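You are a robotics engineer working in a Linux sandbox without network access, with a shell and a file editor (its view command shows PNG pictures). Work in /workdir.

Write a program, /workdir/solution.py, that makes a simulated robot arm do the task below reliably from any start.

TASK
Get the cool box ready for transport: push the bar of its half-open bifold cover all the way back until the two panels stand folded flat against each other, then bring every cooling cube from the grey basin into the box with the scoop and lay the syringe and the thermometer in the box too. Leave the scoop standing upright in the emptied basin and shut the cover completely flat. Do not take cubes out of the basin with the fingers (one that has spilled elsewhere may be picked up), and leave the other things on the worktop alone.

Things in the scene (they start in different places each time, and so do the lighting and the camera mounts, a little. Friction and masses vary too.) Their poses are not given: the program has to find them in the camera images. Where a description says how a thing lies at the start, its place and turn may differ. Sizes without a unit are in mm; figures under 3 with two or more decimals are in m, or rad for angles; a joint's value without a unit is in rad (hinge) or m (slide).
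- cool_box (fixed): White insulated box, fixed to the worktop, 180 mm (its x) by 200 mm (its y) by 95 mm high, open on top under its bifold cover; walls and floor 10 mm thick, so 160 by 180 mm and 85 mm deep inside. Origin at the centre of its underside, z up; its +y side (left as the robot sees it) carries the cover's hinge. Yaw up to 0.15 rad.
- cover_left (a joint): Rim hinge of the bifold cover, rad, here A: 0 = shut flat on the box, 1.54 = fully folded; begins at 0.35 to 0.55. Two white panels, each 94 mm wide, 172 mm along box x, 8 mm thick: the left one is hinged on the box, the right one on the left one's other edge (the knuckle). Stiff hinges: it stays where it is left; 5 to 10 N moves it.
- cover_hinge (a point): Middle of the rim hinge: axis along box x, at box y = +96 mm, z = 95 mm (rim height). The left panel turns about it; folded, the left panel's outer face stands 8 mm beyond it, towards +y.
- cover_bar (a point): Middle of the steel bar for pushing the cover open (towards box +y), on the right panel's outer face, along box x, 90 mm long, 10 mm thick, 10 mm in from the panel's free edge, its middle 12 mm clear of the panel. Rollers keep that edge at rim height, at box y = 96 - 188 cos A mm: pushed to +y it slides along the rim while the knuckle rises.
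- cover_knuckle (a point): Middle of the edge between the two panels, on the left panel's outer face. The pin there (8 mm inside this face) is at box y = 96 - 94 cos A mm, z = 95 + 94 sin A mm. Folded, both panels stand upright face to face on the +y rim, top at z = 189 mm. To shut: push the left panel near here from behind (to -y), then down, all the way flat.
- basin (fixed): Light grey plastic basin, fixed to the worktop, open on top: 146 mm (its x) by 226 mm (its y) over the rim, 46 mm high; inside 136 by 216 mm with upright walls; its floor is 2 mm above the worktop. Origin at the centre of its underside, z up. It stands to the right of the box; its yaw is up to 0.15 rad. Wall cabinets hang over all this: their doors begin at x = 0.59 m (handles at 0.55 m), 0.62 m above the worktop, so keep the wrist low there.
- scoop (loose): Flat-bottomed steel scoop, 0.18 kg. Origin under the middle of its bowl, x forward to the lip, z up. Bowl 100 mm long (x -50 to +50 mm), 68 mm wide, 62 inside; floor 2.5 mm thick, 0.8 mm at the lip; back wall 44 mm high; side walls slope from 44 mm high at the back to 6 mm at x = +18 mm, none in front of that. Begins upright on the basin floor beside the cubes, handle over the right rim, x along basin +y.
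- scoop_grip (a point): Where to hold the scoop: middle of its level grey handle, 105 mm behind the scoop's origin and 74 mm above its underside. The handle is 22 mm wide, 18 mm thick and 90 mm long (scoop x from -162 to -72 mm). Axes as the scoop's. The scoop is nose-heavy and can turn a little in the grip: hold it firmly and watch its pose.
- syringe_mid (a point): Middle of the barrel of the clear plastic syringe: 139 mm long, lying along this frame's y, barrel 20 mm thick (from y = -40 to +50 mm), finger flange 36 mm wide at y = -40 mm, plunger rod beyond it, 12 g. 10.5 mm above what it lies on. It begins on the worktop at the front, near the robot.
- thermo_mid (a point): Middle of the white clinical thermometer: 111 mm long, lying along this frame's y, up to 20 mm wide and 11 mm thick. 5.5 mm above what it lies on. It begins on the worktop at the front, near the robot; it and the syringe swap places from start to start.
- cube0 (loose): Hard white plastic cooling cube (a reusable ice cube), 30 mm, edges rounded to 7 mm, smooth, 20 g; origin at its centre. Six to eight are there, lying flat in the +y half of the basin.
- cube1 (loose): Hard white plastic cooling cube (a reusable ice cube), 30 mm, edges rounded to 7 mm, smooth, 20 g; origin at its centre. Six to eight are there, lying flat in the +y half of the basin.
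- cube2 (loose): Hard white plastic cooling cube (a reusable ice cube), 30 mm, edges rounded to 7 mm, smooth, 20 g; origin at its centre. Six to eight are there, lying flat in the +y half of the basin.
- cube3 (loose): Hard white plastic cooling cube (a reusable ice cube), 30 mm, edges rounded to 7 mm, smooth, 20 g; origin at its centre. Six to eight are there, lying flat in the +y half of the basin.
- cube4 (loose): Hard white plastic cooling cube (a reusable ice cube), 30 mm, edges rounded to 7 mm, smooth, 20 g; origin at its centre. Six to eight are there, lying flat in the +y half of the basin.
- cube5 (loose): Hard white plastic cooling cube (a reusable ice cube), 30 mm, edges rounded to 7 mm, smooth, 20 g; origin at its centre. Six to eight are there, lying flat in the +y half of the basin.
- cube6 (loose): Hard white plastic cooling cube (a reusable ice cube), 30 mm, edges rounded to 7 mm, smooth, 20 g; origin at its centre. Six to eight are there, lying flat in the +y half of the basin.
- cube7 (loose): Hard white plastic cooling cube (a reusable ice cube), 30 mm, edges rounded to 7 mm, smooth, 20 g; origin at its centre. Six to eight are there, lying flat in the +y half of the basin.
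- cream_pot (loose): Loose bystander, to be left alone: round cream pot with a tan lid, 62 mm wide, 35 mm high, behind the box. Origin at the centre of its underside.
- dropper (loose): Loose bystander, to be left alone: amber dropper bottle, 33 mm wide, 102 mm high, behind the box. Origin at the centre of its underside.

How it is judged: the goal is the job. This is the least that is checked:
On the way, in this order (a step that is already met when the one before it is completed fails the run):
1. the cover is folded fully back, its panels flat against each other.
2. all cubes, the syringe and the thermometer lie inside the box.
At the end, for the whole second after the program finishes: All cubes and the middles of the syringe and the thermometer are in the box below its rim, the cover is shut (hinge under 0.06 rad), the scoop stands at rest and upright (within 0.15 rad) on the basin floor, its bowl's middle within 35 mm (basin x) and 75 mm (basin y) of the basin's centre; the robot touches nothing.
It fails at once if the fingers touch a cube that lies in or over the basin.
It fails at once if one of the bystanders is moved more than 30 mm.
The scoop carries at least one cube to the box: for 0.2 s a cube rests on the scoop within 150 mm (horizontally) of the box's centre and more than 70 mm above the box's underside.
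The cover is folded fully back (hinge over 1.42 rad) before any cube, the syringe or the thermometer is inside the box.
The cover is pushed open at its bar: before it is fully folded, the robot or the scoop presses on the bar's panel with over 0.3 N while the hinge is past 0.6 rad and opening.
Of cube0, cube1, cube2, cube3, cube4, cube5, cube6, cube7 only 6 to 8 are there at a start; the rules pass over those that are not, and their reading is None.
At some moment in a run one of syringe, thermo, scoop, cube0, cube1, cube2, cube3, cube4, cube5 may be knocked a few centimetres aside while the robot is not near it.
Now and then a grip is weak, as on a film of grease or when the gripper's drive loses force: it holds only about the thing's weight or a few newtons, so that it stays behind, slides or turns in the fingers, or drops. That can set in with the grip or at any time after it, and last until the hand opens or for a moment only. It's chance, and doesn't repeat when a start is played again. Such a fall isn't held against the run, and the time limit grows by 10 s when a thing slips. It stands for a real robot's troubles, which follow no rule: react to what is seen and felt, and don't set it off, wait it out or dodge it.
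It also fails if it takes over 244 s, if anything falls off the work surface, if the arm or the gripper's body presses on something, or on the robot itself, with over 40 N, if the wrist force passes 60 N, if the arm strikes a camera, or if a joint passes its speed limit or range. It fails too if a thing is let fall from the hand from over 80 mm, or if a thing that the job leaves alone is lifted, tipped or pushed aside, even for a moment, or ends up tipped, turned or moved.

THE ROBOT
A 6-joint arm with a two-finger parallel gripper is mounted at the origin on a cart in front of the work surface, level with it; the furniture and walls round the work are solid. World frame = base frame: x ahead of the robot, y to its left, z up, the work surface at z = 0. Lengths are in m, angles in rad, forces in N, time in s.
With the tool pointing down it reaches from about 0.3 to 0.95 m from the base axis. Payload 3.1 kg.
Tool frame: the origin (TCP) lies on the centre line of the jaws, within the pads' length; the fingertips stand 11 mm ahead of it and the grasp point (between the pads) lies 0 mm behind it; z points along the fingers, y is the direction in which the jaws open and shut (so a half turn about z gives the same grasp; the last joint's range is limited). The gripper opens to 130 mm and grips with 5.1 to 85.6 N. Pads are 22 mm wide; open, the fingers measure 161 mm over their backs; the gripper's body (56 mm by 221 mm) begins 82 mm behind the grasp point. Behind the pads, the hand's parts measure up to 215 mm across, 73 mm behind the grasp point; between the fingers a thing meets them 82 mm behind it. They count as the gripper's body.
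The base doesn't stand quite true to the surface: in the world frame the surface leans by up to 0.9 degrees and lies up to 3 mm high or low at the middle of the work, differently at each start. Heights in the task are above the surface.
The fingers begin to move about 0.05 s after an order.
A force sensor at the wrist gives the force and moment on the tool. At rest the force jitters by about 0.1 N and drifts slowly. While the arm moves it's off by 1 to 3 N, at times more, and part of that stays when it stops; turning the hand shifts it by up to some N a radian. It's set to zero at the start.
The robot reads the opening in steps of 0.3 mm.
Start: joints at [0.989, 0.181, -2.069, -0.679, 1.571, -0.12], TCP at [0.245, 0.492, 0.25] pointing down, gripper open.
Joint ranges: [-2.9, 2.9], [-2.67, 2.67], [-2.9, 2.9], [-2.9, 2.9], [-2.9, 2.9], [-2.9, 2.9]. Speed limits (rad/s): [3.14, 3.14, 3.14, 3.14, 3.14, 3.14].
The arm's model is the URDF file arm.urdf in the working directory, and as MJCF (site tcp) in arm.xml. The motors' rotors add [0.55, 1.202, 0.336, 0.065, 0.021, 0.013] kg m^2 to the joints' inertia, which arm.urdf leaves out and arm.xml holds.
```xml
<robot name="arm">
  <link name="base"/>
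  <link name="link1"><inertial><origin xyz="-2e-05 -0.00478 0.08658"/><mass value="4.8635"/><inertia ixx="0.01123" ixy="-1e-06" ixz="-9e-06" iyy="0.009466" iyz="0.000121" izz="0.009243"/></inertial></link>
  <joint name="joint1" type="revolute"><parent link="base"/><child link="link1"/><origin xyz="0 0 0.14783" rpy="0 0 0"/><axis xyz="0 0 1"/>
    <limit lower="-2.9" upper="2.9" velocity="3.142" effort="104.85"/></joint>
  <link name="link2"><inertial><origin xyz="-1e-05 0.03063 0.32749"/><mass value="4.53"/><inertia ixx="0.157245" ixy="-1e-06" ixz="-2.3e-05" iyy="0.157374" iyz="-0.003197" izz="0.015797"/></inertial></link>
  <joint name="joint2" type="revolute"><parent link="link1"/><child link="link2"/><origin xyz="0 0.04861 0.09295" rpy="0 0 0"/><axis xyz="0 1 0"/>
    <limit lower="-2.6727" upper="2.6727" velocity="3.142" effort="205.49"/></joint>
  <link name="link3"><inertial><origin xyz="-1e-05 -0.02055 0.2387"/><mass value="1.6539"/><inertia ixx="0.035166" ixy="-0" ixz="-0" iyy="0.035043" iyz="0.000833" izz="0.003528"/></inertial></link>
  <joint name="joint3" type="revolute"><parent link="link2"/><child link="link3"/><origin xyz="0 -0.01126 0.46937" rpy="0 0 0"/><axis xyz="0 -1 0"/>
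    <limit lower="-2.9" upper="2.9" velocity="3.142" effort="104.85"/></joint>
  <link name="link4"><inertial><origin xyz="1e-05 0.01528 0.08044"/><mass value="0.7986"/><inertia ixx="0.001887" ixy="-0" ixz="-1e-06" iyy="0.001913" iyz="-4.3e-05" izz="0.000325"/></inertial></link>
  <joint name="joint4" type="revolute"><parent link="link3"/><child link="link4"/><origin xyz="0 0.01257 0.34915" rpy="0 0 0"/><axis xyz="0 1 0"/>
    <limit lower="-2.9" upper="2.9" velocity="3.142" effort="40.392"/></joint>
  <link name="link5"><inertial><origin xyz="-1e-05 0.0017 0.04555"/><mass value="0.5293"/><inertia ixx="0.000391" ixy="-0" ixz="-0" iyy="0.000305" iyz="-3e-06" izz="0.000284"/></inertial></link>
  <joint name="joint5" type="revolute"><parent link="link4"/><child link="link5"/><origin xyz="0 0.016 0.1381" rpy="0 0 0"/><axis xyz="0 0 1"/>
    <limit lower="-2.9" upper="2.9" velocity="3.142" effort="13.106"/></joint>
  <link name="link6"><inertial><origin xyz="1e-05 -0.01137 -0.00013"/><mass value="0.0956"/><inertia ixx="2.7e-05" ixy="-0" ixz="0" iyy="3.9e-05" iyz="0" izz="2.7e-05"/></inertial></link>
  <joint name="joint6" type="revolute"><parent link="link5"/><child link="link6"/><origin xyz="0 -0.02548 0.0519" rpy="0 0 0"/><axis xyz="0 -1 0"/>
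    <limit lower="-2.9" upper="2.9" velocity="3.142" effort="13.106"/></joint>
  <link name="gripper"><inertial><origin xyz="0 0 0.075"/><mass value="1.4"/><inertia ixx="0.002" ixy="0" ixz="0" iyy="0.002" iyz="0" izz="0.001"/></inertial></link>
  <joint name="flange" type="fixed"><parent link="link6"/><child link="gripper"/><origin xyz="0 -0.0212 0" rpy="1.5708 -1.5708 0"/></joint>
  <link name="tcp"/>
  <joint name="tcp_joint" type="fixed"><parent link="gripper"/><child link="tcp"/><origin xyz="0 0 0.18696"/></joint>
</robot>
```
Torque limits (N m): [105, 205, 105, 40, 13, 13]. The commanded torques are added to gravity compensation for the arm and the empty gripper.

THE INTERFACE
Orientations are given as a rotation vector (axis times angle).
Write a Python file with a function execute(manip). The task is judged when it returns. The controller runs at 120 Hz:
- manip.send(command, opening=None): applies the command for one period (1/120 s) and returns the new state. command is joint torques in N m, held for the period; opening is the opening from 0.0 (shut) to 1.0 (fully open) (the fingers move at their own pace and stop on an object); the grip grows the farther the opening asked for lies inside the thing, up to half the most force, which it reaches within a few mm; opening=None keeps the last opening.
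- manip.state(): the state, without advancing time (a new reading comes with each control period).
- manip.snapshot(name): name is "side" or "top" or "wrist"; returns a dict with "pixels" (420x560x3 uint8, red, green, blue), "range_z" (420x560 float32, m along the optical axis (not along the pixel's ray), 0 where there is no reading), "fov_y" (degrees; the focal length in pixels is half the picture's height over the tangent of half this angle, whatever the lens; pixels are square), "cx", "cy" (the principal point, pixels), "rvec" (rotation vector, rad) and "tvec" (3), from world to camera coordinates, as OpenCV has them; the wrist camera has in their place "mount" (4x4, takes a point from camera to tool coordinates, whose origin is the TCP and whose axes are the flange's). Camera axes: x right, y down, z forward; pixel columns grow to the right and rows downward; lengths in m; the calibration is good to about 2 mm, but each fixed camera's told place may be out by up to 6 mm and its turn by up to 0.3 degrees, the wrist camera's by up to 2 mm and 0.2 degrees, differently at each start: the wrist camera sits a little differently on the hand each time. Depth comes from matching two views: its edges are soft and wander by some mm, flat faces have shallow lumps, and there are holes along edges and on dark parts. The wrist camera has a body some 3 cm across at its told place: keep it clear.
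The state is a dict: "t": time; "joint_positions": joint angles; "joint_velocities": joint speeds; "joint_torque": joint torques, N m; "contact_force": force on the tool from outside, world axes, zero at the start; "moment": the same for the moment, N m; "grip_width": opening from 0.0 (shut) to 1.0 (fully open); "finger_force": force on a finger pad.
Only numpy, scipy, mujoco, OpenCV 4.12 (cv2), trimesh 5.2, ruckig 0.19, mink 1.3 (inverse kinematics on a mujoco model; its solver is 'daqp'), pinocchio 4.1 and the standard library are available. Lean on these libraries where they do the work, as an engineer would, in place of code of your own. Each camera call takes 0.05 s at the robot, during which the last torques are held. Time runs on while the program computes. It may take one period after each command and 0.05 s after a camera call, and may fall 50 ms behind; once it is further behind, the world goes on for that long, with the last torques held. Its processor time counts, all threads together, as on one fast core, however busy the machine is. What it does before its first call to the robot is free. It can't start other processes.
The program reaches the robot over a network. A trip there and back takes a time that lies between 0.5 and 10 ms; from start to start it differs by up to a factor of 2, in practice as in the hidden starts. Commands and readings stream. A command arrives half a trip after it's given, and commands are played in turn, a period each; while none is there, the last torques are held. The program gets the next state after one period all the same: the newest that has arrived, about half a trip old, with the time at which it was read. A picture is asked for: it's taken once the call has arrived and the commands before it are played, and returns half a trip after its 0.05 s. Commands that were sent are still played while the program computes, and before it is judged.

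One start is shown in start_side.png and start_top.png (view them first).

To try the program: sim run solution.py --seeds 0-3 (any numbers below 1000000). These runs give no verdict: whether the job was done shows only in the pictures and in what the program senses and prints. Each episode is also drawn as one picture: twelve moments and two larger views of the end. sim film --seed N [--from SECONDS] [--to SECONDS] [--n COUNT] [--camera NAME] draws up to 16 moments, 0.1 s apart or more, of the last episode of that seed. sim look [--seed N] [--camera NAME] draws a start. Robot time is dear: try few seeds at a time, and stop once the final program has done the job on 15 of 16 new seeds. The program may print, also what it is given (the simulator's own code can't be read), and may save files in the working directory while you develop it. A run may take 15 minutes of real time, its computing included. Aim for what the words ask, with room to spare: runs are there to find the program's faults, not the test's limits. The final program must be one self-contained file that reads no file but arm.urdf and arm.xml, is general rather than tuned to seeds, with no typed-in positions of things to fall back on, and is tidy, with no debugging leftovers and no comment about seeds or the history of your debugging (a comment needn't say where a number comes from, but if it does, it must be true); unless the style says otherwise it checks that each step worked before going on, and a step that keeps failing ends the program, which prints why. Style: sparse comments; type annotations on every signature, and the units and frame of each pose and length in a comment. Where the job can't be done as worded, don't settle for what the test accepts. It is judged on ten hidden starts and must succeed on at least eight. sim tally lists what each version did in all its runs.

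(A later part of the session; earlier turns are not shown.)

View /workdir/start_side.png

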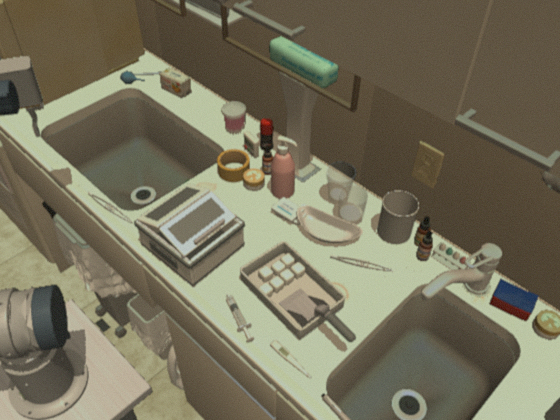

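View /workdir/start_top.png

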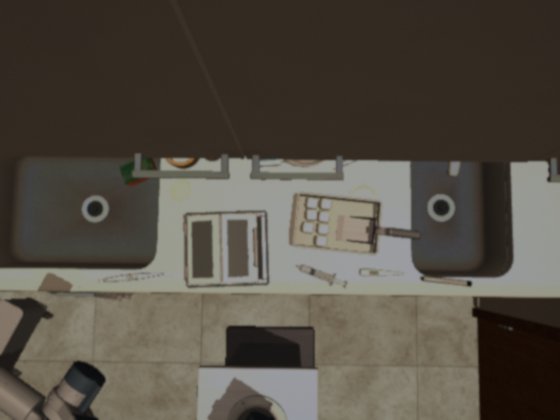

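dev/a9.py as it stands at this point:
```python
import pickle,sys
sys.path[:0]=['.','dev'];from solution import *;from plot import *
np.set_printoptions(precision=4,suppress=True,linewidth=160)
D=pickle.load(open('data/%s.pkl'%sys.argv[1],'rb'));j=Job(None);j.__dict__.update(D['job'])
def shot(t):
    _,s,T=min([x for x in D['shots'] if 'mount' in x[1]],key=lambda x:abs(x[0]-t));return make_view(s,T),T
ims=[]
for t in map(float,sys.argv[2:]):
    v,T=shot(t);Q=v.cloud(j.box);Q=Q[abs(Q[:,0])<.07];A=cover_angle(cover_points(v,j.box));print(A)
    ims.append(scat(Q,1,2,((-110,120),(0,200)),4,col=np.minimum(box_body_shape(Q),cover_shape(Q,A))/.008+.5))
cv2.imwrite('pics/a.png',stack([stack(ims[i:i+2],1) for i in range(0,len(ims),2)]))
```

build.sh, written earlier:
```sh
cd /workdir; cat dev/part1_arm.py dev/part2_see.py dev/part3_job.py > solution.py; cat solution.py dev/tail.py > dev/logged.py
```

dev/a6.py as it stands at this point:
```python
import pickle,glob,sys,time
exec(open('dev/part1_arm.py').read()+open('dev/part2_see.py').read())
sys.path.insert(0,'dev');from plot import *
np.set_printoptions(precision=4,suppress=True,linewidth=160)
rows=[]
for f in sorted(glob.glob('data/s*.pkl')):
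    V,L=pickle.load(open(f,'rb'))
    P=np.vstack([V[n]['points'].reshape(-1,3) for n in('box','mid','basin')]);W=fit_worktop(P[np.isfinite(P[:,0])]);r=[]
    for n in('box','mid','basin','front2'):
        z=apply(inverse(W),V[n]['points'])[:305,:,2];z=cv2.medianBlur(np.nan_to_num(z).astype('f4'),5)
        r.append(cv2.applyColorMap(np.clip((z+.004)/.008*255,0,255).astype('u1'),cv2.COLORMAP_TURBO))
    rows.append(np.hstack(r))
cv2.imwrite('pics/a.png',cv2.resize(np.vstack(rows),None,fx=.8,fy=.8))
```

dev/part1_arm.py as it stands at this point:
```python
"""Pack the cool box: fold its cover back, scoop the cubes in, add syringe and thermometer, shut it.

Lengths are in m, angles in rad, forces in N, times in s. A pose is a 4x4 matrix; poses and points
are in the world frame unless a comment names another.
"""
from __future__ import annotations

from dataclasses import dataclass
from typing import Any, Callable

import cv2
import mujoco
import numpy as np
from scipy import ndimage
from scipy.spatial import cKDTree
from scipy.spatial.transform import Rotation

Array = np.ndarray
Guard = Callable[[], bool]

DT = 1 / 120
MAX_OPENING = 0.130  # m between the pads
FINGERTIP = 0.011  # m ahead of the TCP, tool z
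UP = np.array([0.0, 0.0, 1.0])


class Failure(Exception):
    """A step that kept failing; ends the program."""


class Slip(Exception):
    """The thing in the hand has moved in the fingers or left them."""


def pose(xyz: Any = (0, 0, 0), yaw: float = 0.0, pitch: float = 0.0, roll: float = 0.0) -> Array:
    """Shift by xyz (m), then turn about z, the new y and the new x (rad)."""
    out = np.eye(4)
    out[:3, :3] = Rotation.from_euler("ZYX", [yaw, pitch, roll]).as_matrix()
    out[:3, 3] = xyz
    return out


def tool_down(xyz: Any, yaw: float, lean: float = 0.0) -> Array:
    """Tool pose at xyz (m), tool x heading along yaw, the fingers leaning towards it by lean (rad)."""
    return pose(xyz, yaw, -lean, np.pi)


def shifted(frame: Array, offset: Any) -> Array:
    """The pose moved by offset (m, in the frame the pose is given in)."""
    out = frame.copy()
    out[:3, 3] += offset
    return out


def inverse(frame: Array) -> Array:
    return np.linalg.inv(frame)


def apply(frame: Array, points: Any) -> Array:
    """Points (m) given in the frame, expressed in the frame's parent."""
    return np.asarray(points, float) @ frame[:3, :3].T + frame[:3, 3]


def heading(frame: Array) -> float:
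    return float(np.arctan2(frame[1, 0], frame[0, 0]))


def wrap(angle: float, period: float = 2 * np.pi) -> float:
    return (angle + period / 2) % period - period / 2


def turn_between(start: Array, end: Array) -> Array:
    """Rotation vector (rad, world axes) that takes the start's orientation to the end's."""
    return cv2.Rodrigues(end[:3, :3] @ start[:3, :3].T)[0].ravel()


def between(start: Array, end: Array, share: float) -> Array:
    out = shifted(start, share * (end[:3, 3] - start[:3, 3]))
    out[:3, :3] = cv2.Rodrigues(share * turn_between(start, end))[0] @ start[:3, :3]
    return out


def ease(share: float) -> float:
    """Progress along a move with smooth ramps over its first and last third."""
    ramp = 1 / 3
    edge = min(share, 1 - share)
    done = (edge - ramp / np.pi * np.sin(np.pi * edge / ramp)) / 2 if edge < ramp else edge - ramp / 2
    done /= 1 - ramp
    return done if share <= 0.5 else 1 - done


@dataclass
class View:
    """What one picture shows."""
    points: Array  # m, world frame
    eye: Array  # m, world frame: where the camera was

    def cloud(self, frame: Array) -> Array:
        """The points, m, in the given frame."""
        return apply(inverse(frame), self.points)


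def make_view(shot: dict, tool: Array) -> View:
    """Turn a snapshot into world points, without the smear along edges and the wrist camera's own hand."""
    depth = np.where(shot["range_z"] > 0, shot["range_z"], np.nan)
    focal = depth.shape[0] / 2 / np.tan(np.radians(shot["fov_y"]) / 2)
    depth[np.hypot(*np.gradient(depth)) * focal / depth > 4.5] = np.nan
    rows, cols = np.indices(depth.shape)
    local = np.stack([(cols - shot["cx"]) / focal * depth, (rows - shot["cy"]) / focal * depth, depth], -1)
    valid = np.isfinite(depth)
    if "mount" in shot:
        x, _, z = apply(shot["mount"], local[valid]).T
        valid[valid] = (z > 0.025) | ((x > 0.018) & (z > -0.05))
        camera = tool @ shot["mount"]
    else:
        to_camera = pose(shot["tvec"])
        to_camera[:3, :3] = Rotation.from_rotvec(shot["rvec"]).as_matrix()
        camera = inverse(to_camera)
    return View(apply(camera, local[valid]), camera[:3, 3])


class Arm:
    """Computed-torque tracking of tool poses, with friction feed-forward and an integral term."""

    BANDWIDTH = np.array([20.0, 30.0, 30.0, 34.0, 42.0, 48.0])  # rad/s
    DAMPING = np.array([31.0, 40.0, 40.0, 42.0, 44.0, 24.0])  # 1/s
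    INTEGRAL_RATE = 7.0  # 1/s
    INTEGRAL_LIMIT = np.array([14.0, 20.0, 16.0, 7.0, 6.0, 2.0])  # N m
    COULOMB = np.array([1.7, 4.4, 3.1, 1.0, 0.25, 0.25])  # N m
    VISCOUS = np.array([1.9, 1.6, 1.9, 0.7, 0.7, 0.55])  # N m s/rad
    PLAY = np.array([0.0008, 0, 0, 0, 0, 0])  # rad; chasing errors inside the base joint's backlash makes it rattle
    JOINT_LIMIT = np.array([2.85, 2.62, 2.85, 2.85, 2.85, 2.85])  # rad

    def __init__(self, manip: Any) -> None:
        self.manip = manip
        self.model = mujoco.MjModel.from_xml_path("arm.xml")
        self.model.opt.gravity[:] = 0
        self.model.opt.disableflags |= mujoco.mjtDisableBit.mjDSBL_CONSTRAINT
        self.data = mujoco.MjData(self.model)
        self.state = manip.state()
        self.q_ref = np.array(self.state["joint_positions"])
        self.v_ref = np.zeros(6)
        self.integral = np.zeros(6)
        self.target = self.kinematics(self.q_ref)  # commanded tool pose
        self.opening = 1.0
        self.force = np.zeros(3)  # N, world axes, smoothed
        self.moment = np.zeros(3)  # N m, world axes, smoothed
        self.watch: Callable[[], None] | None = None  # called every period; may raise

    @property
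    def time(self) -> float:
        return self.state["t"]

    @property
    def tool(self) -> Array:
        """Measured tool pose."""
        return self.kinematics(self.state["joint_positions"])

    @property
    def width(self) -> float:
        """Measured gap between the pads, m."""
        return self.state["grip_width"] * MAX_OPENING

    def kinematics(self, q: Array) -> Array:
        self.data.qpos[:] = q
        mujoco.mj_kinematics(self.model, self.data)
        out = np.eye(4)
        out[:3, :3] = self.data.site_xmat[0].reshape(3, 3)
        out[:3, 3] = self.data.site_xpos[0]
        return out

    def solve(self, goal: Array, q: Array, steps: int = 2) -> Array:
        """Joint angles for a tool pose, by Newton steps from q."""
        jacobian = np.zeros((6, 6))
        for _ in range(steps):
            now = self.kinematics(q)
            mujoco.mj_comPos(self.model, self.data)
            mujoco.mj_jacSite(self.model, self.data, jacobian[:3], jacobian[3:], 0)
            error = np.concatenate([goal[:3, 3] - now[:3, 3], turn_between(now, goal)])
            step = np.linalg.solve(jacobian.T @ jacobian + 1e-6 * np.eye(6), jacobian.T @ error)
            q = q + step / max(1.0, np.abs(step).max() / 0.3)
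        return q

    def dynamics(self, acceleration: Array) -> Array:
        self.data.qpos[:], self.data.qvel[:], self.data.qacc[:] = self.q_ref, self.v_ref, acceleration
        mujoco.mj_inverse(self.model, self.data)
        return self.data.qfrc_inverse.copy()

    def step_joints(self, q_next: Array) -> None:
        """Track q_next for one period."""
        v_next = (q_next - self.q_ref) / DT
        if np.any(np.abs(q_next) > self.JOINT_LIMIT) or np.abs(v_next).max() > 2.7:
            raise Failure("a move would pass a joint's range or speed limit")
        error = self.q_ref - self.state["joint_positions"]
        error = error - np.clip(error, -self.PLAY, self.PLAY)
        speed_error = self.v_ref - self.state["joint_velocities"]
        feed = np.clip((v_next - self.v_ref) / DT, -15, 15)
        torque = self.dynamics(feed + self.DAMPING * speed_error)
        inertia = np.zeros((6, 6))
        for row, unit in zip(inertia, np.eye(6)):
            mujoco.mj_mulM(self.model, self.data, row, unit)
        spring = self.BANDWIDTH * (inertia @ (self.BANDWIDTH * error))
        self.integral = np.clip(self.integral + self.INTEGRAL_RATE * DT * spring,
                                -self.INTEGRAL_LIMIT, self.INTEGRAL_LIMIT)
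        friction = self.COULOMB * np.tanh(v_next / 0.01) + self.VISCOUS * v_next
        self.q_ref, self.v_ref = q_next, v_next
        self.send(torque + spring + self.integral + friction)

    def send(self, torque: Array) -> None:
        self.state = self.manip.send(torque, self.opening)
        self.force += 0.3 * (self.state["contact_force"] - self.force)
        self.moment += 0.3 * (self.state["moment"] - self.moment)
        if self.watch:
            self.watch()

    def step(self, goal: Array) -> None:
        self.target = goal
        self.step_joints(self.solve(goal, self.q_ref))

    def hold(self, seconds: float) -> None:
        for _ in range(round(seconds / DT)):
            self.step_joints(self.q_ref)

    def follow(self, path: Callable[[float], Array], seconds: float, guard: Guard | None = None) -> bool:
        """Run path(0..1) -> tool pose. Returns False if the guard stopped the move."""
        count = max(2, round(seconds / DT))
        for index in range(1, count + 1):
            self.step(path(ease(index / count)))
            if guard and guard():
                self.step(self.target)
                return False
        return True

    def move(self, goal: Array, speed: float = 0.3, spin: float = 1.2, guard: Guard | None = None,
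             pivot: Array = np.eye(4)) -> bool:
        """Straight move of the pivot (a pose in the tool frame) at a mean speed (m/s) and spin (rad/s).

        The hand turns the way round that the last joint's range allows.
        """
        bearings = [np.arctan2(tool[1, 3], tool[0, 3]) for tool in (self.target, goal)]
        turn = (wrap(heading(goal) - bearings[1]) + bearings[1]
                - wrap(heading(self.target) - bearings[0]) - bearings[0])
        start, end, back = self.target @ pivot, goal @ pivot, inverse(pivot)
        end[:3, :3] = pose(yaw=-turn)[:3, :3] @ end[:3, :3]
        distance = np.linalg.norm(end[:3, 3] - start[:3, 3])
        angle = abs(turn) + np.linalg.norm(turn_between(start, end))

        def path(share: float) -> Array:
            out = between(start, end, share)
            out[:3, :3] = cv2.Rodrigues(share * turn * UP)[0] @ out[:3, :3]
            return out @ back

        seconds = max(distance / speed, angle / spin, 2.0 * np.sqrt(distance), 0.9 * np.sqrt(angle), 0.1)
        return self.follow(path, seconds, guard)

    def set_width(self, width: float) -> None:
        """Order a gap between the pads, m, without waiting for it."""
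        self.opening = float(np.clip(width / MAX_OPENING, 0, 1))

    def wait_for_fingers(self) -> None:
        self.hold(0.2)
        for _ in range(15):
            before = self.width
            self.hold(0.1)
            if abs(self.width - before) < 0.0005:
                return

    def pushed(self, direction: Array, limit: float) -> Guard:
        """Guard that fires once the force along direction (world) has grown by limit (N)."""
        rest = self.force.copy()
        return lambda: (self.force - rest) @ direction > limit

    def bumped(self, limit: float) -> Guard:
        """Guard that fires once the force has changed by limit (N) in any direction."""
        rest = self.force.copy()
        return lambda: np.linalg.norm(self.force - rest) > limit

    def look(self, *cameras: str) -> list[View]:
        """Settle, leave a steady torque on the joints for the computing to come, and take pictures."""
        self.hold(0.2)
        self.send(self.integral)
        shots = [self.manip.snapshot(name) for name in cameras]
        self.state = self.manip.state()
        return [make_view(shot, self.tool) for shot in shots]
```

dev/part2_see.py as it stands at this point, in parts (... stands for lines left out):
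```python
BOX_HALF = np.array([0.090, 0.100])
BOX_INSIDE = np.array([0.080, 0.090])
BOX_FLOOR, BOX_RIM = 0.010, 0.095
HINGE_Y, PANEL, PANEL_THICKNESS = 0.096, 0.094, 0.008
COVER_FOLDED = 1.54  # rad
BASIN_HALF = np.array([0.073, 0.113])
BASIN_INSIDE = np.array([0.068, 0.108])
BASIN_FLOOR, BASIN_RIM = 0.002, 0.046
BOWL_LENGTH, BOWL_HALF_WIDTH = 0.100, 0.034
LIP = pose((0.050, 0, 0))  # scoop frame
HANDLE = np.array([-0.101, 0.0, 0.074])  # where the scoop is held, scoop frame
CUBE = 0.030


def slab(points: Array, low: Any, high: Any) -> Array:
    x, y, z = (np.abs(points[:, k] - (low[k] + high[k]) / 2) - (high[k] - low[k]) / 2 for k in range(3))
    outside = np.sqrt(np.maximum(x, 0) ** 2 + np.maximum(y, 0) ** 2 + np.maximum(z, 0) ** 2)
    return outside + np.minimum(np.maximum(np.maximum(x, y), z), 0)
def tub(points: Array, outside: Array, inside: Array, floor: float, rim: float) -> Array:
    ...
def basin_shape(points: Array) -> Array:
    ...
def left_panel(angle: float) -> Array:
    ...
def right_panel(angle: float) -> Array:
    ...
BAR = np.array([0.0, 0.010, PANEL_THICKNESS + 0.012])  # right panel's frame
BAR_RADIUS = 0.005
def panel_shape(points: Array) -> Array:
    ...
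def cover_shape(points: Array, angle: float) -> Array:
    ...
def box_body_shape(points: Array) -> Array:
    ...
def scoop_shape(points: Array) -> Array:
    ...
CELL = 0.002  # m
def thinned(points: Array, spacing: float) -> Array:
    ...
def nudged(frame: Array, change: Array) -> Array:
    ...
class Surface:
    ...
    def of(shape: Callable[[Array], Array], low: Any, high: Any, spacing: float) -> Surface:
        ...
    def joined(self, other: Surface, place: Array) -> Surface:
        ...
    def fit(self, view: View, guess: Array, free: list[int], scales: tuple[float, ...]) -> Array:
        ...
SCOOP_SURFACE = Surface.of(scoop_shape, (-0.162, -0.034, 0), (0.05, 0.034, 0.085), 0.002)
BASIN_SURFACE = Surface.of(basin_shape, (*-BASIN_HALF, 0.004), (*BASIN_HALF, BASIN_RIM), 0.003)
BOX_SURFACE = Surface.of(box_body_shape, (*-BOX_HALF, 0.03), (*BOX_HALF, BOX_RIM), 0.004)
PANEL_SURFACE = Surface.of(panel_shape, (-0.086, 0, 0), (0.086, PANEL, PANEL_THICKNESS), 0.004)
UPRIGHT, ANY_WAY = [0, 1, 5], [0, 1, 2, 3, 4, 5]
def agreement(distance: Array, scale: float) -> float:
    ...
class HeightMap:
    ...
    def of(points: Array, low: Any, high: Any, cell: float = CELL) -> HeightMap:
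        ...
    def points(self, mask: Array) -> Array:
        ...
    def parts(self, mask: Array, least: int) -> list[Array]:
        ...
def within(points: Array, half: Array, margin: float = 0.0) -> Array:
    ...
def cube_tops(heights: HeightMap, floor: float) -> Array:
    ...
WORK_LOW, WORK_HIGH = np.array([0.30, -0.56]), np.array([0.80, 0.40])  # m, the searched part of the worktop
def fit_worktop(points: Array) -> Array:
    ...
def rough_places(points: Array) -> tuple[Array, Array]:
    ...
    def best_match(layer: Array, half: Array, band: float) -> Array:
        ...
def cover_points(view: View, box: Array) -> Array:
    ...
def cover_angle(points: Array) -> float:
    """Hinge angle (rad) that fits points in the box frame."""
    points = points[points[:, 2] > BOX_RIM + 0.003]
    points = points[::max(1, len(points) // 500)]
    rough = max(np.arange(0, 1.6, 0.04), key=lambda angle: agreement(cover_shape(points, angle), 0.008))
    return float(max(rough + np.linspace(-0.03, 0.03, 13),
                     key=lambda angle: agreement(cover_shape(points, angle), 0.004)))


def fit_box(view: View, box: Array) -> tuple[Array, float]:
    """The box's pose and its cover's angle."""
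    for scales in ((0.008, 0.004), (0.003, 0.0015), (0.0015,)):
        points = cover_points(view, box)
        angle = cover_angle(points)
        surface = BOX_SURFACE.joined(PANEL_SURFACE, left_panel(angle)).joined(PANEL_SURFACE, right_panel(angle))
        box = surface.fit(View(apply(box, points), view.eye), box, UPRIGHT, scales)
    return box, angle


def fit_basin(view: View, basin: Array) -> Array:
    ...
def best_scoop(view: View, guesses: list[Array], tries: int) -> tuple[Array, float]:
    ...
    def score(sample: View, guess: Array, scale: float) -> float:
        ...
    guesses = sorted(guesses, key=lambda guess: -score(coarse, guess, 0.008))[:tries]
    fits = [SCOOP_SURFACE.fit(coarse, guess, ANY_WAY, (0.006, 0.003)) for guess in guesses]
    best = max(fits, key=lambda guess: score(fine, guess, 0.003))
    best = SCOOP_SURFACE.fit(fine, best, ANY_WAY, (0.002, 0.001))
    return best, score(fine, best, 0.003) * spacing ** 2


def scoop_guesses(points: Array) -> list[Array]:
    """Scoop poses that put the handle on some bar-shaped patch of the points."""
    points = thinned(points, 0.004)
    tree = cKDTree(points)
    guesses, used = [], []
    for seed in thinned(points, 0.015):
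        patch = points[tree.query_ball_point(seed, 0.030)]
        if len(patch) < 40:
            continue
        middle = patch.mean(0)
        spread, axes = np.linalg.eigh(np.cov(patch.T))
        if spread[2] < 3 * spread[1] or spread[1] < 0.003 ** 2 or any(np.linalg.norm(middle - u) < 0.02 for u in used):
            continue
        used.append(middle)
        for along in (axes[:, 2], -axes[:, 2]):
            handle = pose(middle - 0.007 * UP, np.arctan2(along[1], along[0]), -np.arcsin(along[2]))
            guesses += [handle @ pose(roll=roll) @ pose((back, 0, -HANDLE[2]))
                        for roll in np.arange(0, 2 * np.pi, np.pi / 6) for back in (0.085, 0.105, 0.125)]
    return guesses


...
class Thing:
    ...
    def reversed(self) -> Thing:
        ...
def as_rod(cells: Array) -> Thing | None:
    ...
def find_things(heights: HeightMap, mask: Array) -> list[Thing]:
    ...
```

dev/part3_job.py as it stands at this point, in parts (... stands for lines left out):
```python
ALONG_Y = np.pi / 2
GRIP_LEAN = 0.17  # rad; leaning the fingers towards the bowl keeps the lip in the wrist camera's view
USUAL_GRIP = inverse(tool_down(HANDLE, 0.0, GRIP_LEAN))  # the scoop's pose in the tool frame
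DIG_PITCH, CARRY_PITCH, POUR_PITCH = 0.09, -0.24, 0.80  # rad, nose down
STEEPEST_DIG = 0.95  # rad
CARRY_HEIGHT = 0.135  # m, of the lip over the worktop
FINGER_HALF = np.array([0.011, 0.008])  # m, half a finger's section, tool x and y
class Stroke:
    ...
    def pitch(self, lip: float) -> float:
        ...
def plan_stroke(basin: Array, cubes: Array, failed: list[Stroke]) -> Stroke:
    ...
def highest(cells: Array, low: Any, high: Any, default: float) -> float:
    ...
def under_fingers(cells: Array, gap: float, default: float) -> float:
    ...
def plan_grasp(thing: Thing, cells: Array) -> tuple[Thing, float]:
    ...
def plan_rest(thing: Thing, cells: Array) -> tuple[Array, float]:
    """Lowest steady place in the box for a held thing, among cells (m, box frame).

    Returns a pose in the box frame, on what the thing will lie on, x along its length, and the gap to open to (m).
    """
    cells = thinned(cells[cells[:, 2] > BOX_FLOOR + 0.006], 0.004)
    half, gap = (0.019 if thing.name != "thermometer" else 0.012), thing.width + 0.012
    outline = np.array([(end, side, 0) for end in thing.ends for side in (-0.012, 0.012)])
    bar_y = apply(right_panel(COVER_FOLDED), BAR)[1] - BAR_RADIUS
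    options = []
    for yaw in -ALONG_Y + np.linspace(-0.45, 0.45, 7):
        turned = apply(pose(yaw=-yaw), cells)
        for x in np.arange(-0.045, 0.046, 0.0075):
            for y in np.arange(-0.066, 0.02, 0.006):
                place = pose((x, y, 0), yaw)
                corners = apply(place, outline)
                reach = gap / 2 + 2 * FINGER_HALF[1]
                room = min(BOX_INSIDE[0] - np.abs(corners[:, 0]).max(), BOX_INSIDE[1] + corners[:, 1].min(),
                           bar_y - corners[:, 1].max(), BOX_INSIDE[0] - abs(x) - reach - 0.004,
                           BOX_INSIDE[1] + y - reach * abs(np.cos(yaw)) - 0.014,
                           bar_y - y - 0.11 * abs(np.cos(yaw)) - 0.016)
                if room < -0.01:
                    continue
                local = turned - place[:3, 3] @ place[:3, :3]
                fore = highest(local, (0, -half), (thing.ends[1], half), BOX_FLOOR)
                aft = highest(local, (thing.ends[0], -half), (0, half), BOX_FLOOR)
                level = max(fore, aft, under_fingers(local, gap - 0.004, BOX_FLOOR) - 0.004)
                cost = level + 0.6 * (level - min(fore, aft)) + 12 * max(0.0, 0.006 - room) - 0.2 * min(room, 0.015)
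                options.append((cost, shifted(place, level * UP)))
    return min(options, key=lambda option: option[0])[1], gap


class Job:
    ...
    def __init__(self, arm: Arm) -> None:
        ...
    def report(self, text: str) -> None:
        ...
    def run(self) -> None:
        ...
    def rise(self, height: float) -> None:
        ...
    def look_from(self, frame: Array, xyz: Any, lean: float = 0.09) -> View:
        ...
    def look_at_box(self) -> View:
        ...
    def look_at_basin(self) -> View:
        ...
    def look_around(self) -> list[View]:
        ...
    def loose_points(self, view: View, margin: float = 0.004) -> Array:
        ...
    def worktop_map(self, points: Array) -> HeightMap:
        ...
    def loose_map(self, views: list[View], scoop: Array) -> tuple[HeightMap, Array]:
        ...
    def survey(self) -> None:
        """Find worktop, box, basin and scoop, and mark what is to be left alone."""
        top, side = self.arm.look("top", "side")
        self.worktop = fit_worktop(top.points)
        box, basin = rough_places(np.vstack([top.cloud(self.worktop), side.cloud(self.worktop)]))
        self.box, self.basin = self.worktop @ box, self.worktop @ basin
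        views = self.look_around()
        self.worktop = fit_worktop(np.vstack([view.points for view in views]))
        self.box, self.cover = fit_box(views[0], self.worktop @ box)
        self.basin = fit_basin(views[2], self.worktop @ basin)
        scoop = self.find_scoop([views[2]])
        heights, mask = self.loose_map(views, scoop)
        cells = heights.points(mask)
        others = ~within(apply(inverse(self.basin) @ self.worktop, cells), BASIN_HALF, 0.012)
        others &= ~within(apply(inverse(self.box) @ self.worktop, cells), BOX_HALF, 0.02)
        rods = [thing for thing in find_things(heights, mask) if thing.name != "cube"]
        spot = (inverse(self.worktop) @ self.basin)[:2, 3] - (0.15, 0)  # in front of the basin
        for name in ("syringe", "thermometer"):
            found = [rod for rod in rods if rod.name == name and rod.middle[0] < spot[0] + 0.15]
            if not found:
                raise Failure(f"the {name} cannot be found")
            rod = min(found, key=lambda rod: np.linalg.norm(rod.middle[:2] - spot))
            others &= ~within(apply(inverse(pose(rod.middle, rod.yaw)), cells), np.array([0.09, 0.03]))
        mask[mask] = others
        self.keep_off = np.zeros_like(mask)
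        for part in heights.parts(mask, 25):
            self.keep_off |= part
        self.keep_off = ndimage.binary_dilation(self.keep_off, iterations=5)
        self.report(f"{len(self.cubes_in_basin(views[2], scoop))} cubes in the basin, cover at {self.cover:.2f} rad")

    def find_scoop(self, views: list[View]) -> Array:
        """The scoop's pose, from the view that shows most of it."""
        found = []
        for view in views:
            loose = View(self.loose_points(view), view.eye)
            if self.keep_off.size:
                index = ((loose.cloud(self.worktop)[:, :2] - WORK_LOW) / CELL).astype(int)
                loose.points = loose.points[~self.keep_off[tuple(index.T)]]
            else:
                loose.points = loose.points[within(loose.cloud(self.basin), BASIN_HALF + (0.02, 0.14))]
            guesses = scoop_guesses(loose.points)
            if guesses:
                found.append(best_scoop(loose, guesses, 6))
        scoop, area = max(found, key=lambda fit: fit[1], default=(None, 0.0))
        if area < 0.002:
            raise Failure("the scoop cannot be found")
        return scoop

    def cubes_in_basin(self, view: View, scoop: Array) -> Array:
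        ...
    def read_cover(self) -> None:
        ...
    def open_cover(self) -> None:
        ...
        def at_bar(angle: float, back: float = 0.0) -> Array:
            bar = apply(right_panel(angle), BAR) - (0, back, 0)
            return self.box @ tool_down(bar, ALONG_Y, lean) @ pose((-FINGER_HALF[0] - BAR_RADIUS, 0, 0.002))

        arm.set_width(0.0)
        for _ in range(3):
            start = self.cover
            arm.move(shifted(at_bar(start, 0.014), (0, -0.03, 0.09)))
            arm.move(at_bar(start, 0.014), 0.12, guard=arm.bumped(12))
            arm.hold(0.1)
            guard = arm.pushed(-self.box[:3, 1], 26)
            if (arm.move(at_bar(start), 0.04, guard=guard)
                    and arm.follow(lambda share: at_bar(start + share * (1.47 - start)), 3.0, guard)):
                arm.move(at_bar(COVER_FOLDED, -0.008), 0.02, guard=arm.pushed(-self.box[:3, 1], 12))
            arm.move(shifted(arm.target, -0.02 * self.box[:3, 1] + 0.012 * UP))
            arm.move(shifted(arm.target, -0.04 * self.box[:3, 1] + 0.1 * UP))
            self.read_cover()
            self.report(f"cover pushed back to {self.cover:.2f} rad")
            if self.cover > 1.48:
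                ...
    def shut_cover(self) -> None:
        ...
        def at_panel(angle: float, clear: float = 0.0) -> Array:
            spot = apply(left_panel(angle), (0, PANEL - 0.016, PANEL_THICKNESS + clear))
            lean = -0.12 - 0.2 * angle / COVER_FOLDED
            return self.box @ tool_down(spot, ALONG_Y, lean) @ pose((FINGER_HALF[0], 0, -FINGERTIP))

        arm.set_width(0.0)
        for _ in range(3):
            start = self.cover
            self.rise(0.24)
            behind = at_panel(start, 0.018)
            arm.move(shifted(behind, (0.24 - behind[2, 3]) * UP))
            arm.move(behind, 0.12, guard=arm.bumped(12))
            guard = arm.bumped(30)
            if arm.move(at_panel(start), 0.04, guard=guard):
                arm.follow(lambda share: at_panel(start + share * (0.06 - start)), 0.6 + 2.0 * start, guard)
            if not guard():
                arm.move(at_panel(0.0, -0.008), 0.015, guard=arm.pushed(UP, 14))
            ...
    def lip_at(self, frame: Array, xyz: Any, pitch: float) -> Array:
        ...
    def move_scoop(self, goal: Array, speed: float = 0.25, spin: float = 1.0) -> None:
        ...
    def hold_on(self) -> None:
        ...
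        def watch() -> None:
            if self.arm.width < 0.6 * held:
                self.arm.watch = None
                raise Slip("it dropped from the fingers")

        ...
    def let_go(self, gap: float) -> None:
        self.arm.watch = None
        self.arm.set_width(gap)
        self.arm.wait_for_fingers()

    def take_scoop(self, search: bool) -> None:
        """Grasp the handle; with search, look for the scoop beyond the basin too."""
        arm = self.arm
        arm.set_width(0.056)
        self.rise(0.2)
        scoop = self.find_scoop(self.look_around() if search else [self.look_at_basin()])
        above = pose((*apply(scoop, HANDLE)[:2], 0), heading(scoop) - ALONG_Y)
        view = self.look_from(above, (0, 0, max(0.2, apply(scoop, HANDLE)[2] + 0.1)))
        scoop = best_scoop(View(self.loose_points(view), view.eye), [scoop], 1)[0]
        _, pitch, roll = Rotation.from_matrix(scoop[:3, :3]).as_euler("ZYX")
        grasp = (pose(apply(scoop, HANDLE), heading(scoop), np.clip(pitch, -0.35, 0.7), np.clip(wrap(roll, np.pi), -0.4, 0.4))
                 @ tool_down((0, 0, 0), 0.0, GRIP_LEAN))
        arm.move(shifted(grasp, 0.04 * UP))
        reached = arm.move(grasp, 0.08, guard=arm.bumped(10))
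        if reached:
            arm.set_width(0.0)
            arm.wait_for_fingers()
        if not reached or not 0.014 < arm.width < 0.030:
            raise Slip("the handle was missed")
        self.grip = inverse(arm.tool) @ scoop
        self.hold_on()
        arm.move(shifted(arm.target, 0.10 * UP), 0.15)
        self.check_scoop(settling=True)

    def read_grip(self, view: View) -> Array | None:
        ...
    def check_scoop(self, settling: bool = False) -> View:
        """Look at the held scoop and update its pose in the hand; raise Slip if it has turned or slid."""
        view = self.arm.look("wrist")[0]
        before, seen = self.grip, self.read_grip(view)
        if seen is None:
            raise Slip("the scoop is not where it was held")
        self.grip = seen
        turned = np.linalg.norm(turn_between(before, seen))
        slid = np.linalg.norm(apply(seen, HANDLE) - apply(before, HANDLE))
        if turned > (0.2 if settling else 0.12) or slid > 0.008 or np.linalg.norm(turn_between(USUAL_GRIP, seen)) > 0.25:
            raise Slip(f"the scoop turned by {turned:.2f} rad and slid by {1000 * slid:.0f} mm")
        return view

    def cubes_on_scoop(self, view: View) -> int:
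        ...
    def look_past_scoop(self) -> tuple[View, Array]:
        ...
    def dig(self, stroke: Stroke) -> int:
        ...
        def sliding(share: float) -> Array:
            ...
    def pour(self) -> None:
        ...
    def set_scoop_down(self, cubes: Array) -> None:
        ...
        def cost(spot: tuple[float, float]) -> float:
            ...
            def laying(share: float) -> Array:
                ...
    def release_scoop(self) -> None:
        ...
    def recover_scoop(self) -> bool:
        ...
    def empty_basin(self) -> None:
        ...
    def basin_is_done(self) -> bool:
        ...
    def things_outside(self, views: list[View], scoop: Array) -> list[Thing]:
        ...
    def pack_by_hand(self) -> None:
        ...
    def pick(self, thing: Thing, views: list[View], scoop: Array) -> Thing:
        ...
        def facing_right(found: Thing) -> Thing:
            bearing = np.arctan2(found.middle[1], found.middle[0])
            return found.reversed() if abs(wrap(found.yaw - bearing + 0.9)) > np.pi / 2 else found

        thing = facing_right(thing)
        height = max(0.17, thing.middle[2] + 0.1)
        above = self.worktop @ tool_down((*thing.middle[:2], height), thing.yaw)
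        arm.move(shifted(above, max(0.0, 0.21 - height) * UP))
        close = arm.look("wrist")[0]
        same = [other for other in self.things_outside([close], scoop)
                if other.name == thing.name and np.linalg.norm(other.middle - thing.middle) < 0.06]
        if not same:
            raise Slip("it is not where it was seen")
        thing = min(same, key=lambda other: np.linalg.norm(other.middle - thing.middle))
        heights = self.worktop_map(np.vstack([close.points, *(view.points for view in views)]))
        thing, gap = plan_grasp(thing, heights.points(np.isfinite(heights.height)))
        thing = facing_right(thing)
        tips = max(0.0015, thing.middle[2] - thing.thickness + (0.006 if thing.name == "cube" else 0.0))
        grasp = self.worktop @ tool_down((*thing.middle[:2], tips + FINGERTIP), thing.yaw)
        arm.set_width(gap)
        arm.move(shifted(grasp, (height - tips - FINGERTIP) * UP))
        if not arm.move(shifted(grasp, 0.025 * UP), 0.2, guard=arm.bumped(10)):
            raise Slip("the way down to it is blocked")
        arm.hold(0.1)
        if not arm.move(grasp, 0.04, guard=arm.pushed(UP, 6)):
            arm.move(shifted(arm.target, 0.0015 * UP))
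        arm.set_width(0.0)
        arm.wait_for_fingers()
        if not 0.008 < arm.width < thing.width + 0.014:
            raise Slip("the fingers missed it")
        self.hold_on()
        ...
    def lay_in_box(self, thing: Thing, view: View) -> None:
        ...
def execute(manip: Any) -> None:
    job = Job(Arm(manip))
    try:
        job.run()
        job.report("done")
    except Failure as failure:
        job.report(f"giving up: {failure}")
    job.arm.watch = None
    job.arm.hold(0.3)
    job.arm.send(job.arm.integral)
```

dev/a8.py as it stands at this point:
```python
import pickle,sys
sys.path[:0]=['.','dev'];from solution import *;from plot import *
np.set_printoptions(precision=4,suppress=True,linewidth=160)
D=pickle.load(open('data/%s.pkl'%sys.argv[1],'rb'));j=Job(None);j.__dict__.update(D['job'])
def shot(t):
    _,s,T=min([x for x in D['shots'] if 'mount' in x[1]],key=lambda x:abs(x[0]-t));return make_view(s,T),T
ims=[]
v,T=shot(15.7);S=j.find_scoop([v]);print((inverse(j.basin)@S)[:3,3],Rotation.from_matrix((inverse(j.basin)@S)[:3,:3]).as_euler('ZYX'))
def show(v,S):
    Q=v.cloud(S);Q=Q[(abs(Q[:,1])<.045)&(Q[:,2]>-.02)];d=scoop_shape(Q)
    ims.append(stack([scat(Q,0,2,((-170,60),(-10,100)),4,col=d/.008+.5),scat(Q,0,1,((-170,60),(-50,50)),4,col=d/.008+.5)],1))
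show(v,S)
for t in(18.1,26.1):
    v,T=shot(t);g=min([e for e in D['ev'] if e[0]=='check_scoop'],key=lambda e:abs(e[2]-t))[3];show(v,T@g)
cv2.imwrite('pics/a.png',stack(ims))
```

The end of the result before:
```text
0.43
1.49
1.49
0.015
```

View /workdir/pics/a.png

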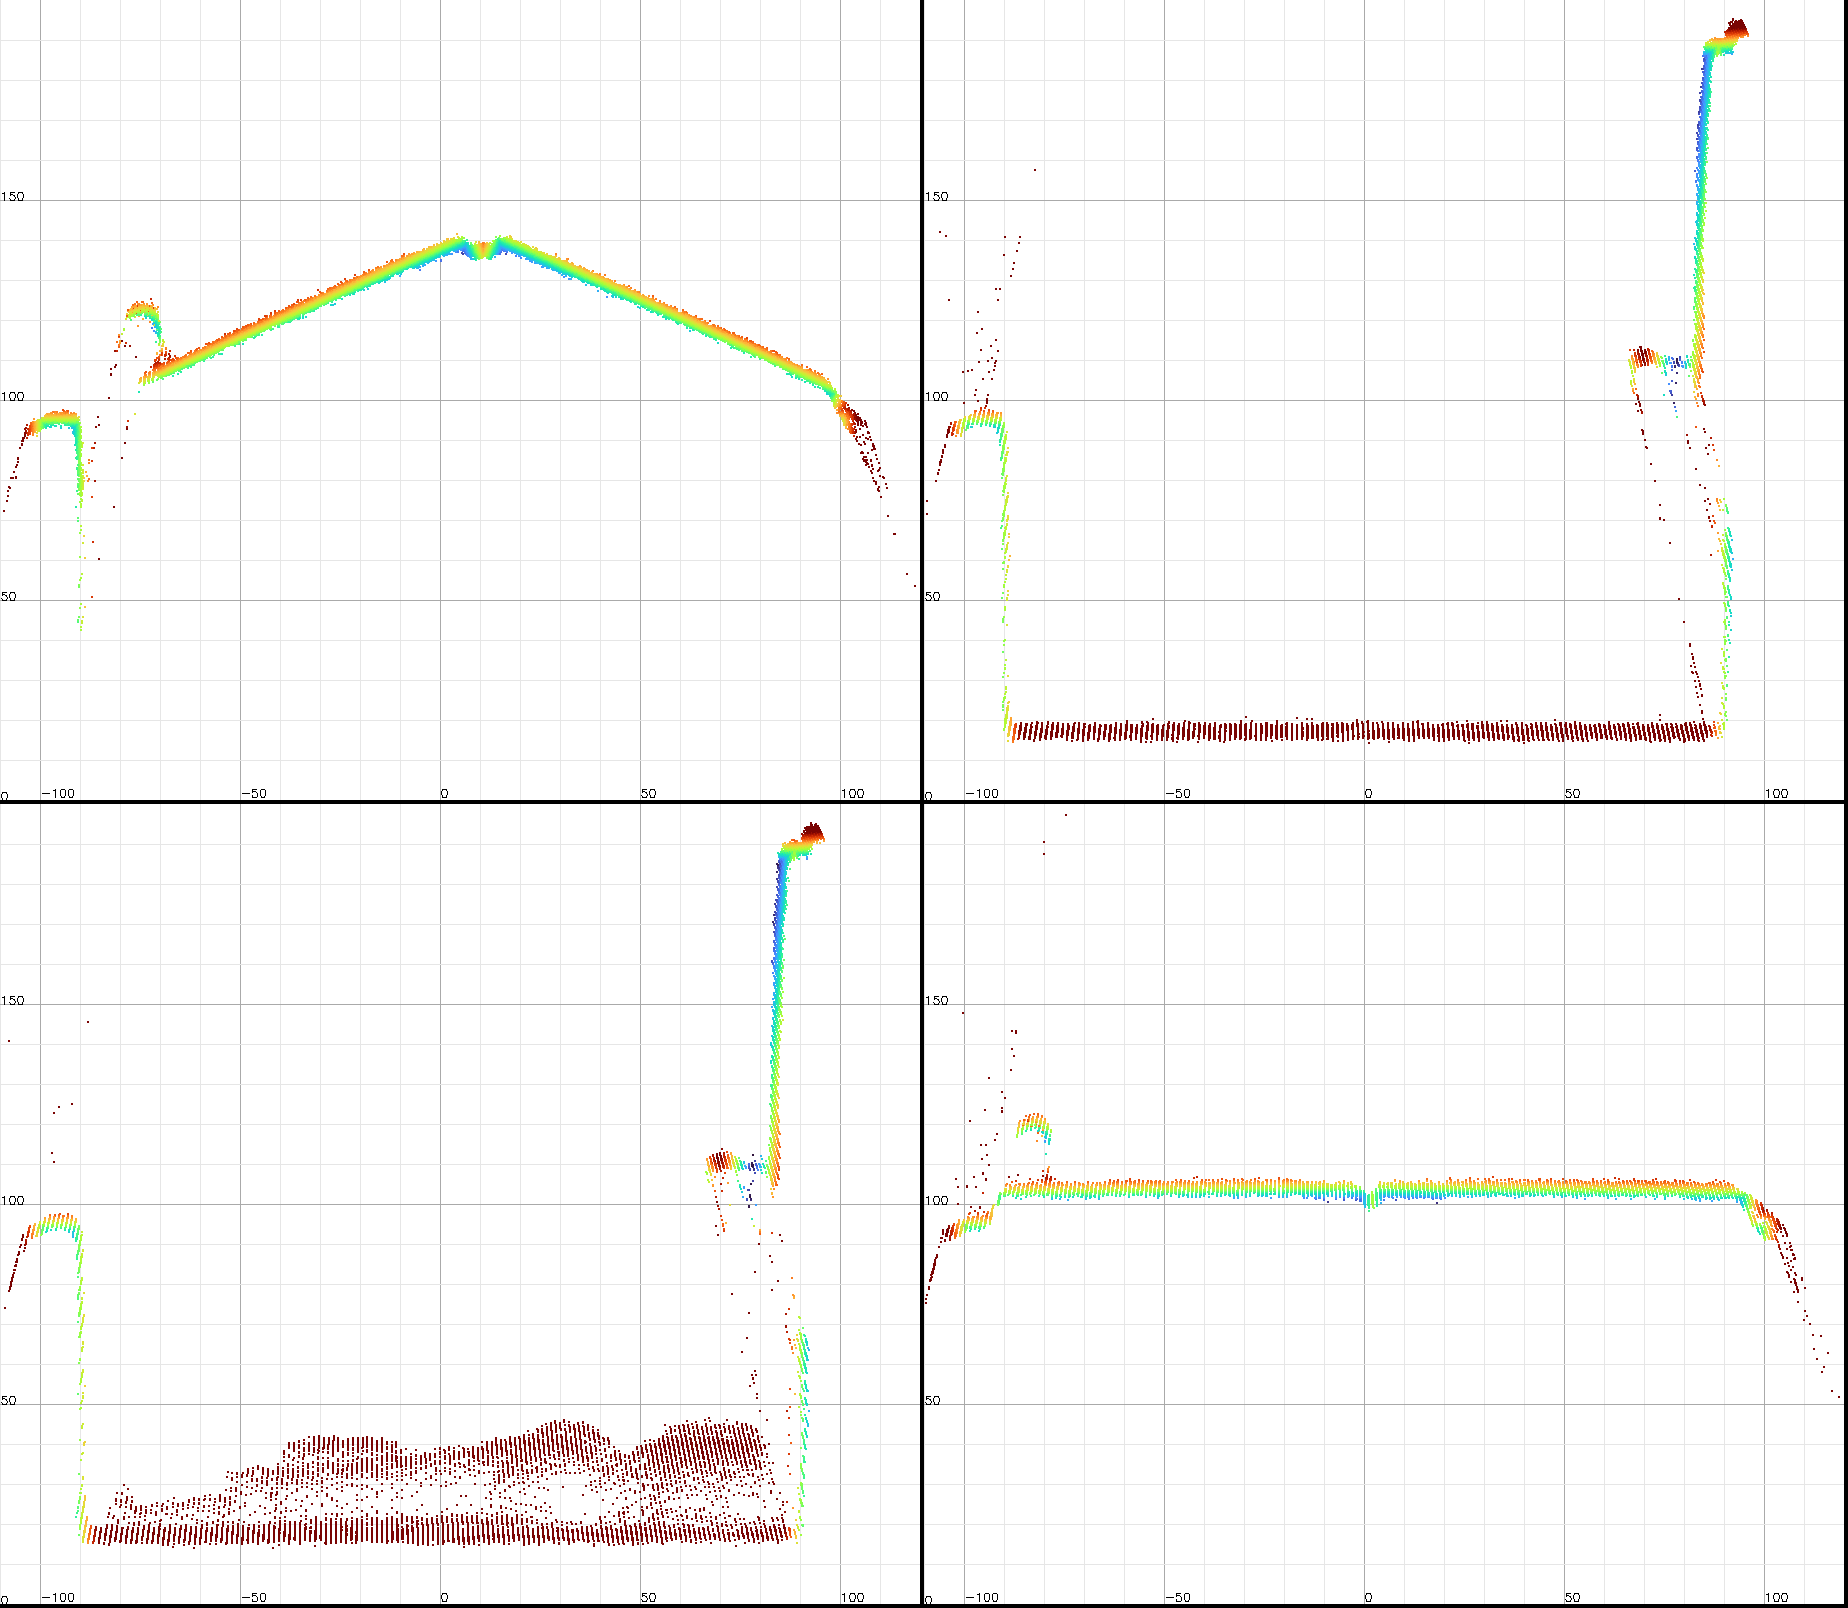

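```bash
cd /workdir; cat > dev/ed.py <<'E'
def ed(f,*pairs):
    s=open('/workdir/dev/'+f).read()
    for a,b in zip(pairs[::2],pairs[1::2]):
        assert s.count(a)==1,(s.count(a),a)
        s=s.replace(a,b)
    open('/workdir/dev/'+f,'w').write(s)
def cut(f,a,b,new):
    s=open('/workdir/dev/'+f).read();i=s.index(a);j=s.index(b,i) if b else len(s)
    open('/workdir/dev/'+f,'w').write(s[:i]+new+s[j:])
E
cd dev; python - <<'E'
from ed import *
ed('part1_arm.py','''        self.opening = 1.0
''','''        self.opening = 1.0
        self.load_weight, self.load_centre = 0.0, np.zeros(3)  # N; m, tool frame
''','''    def step_joints(''','''    def load_torque(self) -> Array:
        """Joint torques that carry the load in the hand."""
        centre, jacobian = apply(self.kinematics(self.q_ref), self.load_centre), np.zeros((3, 6))
        mujoco.mj_comPos(self.model, self.data)
        mujoco.mj_jac(self.model, self.data, jacobian, None, centre, self.model.site_bodyid[0])
        return self.load_weight * jacobian[2]

    def step_joints(''',
'''    def send(self, torque: Array) -> None:
        self.state = self.manip.send(torque, self.opening)''','''    def send(self, torque: Array) -> None:
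        self.state = self.manip.send(torque + self.load_torque(), self.opening)''',
'''    def look(self, *cameras: str) -> list[View]:
        """Settle, leave a steady torque on the joints for the computing to come, and take pictures."""
        self.hold(0.2)
        self.send(self.integral)
''','''    def rest(self) -> None:
        """Settle, then leave the arm to the joints' friction so that it stays put while the program computes."""
        self.hold(0.25)
        self.integral[:] = 0
        self.send(np.zeros(6))

    def look(self, *cameras: str) -> list[View]:
        self.rest()
''')
cut('part2_see.py','    rough = max(np.arange(0, 1.6','def fit_box','''
    def score(angle: float, scale: float) -> float:
        return agreement(np.minimum.reduce([slab(apply(inverse(panel(angle)), points), (-0.086, 0, PANEL_THICKNESS),
                                                 (0.086, PANEL, PANEL_THICKNESS))
                                            for panel in (left_panel, right_panel)]), scale)

    rough = max(np.arange(0, 1.6, 0.04), key=lambda angle: score(angle, 0.008))
    return float(max(rough + np.linspace(-0.03, 0.03, 13), key=lambda angle: score(angle, 0.004)))


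''')
ed('part2_see.py','''"""Hinge angle (rad) that fits points in the box frame."""''','''"""Hinge angle (rad) at which the panels' outer faces meet the points (m, box frame)."""''',
'''CUBE = 0.030''','''SCOOP_WEIGHT, SCOOP_CENTRE = 1.8, np.array([-0.035, 0.0, 0.025])  # N; m, scoop frame, estimated from its shape
CUBE = 0.030''',
'''def scoop_guesses(''','''def refine_scoop(view: View, scoop: Array) -> Array:
    """Fit again on all points near the scoop, its thin floor included."""
    local = view.cloud(scoop)
    near = slab(local, (-0.165, -0.037, -0.004), (0.04, 0.037, 0.09)) < 0
    return SCOOP_SURFACE.fit(View(thinned(view.points[near], 0.003), view.eye), scoop, ANY_WAY, (0.0015, 0.001))


def scoop_guesses(''')
ed('part3_job.py','''        scoop = best_scoop(View(self.loose_points(view), view.eye), [scoop], 1)[0]
''','''        scoop = refine_scoop(view, best_scoop(View(self.loose_points(view), view.eye), [scoop], 1)[0])
''','''        for view in views:
            loose =''','''        for view in views:
            loose =''','''found.append(best_scoop(loose, guesses, 6))
        scoop, area = max(found, key=lambda fit: fit[1], default=(None, 0.0))''','''found.append((*best_scoop(loose, guesses, 6), view))
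        scoop, area, view = max(found, key=lambda fit: fit[1], default=(None, 0.0, None))''',
'''be found")
        return scoop''','''be found")
        return refine_scoop(view, scoop)''',
'''        self.hold_on()
        arm.move(shifted(arm.target, 0.10 * UP), 0.15)''','''        arm.load_weight, arm.load_centre = SCOOP_WEIGHT, apply(self.grip, SCOOP_CENTRE)
        self.hold_on()
        arm.move(shifted(arm.target, 0.10 * UP), 0.15)''',
'''        self.arm.watch = None
        self.arm.set_width(gap)''','''        self.arm.watch, self.arm.load_weight = None, 0.0
        self.arm.set_width(gap)''',
'''        self.grip = seen
        turned''','''        self.grip, self.arm.load_centre = seen, apply(seen, SCOOP_CENTRE)
        turned''',
'BOX_FLOOR + 0.006]','BOX_FLOOR + 0.010]','if self.cover > 1.48','if self.cover > 1.49',
'''at_panel(0.0, -0.008), 0.015, guard=arm.pushed(UP, 14)''','''at_panel(0.0, -0.008), 0.009, guard=arm.pushed(UP, 12)''',
'''    job.arm.hold(0.3)
    job.arm.send(job.arm.integral)''','''    job.arm.rest()''')
E
cd ..; sh dev/build.sh; sed -i 's/^v,T=shot(15.7)/j.cover=1.54;v,T=shot(15.7)/' dev/a8.py; python dev/a8.py r96664;  python dev/a9.py r96664 2.4 13.1 81 92.5; time sim run dev/logged.py --seeds 2-5
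```

```text
[ 0.0007 -0.0524  0.0023] [ 1.6098 -0.0069 -0.0056]
0.43
1.5450000000000002
1.5450000000000002
0.010000000000000002
seed 2: ran (108.44 s, 3.05 s of it while the program computed)
  peaks (forces smoothed over 0.04 s; joint_speed as a share of its limit): {'wrist_N': 16.51, 'joint_speed': 0.6}
  printed:
       4.9 s  7 cubes in the basin, cover at 0.47 rad
      13.4 s  cover pushed back to 1.54 rad
      26.8 s  scooped 4 of 7 cubes
      39.9 s  scooped 2 of 3 cubes
      52.2 s  scooped 1 of 1 cubes
      77.0 s  thermometer laid in the box
      92.2 s  syringe laid in the box
     106.9 s  cover pushed shut to 0.01 rad
    log r15439
     106.9 s  done
seed 3: ran (119.41 s, 4.04 s of it while the program computed)
  peaks (forces smoothed over 0.04 s; joint_speed as a share of its limit): {'wrist_N': 16.44, 'joint_speed': 0.68}
  printed:
       4.9 s  6 cubes in the basin, cover at 0.39 rad
      13.4 s  cover pushed back to 1.54 rad
      17.9 s  taking the scoop anew: it dropped from the fingers
      36.3 s  scooped 3 of 6 cubes
      49.8 s  scooped 2 of 3 cubes
      62.5 s  scooped 1 of 1 cubes
      86.8 s  thermometer laid in the box
     103.0 s  syringe laid in the box
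     117.8 s  cover pushed shut to 0.01 rad
    log r21206
     117.8 s  done
seed 4: ran (95.78 s, 2.85 s of it while the program computed)
  peaks (forces smoothed over 0.04 s; joint_speed as a share of its limit): {'wrist_N': 17.63, 'joint_speed': 0.6}
  printed:
       4.8 s  6 cubes in the basin, cover at 0.48 rad
      13.2 s  cover pushed back to 1.54 rad
      26.5 s  scooped 4 of 6 cubes
      38.9 s  scooped 2 of 2 cubes
      63.1 s  thermometer laid in the box
      79.0 s  syringe laid in the box
      94.2 s  cover pushed shut to 0.01 rad
    log r92992
      94.2 s  done
seed 5: ran (106.41 s, 2.81 s of it while the program computed)
  peaks (forces smoothed over 0.04 s; joint_speed as a share of its limit): {'wrist_N': 27.59, 'joint_speed': 0.65}
  printed:
       4.8 s  7 cubes in the basin, cover at 0.35 rad
      13.2 s  cover pushed back to 1.53 rad
      26.6 s  scooped 4 of 7 cubes
      40.0 s  scooped 3 of 3 cubes
      63.9 s  thermometer laid in the box
      79.4 s  syringe laid in the box
      89.2 s  cube: the way down to it is blocked
     104.8 s  cover pushed shut to 0.01 rad
    log r65153
     104.8 s  done
seed 2 drawn, picture: /workdir/pics/film_9_2.png
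seed 3 drawn, picture: /workdir/pics/film_9_3.png
seed 4 drawn, picture: /workdir/pics/film_9_4.png
seed 5 drawn, picture: /workdir/pics/film_9_5.png
4 run

real	3m8.732s
user	0m0.029s
sys	0m0.008s
```

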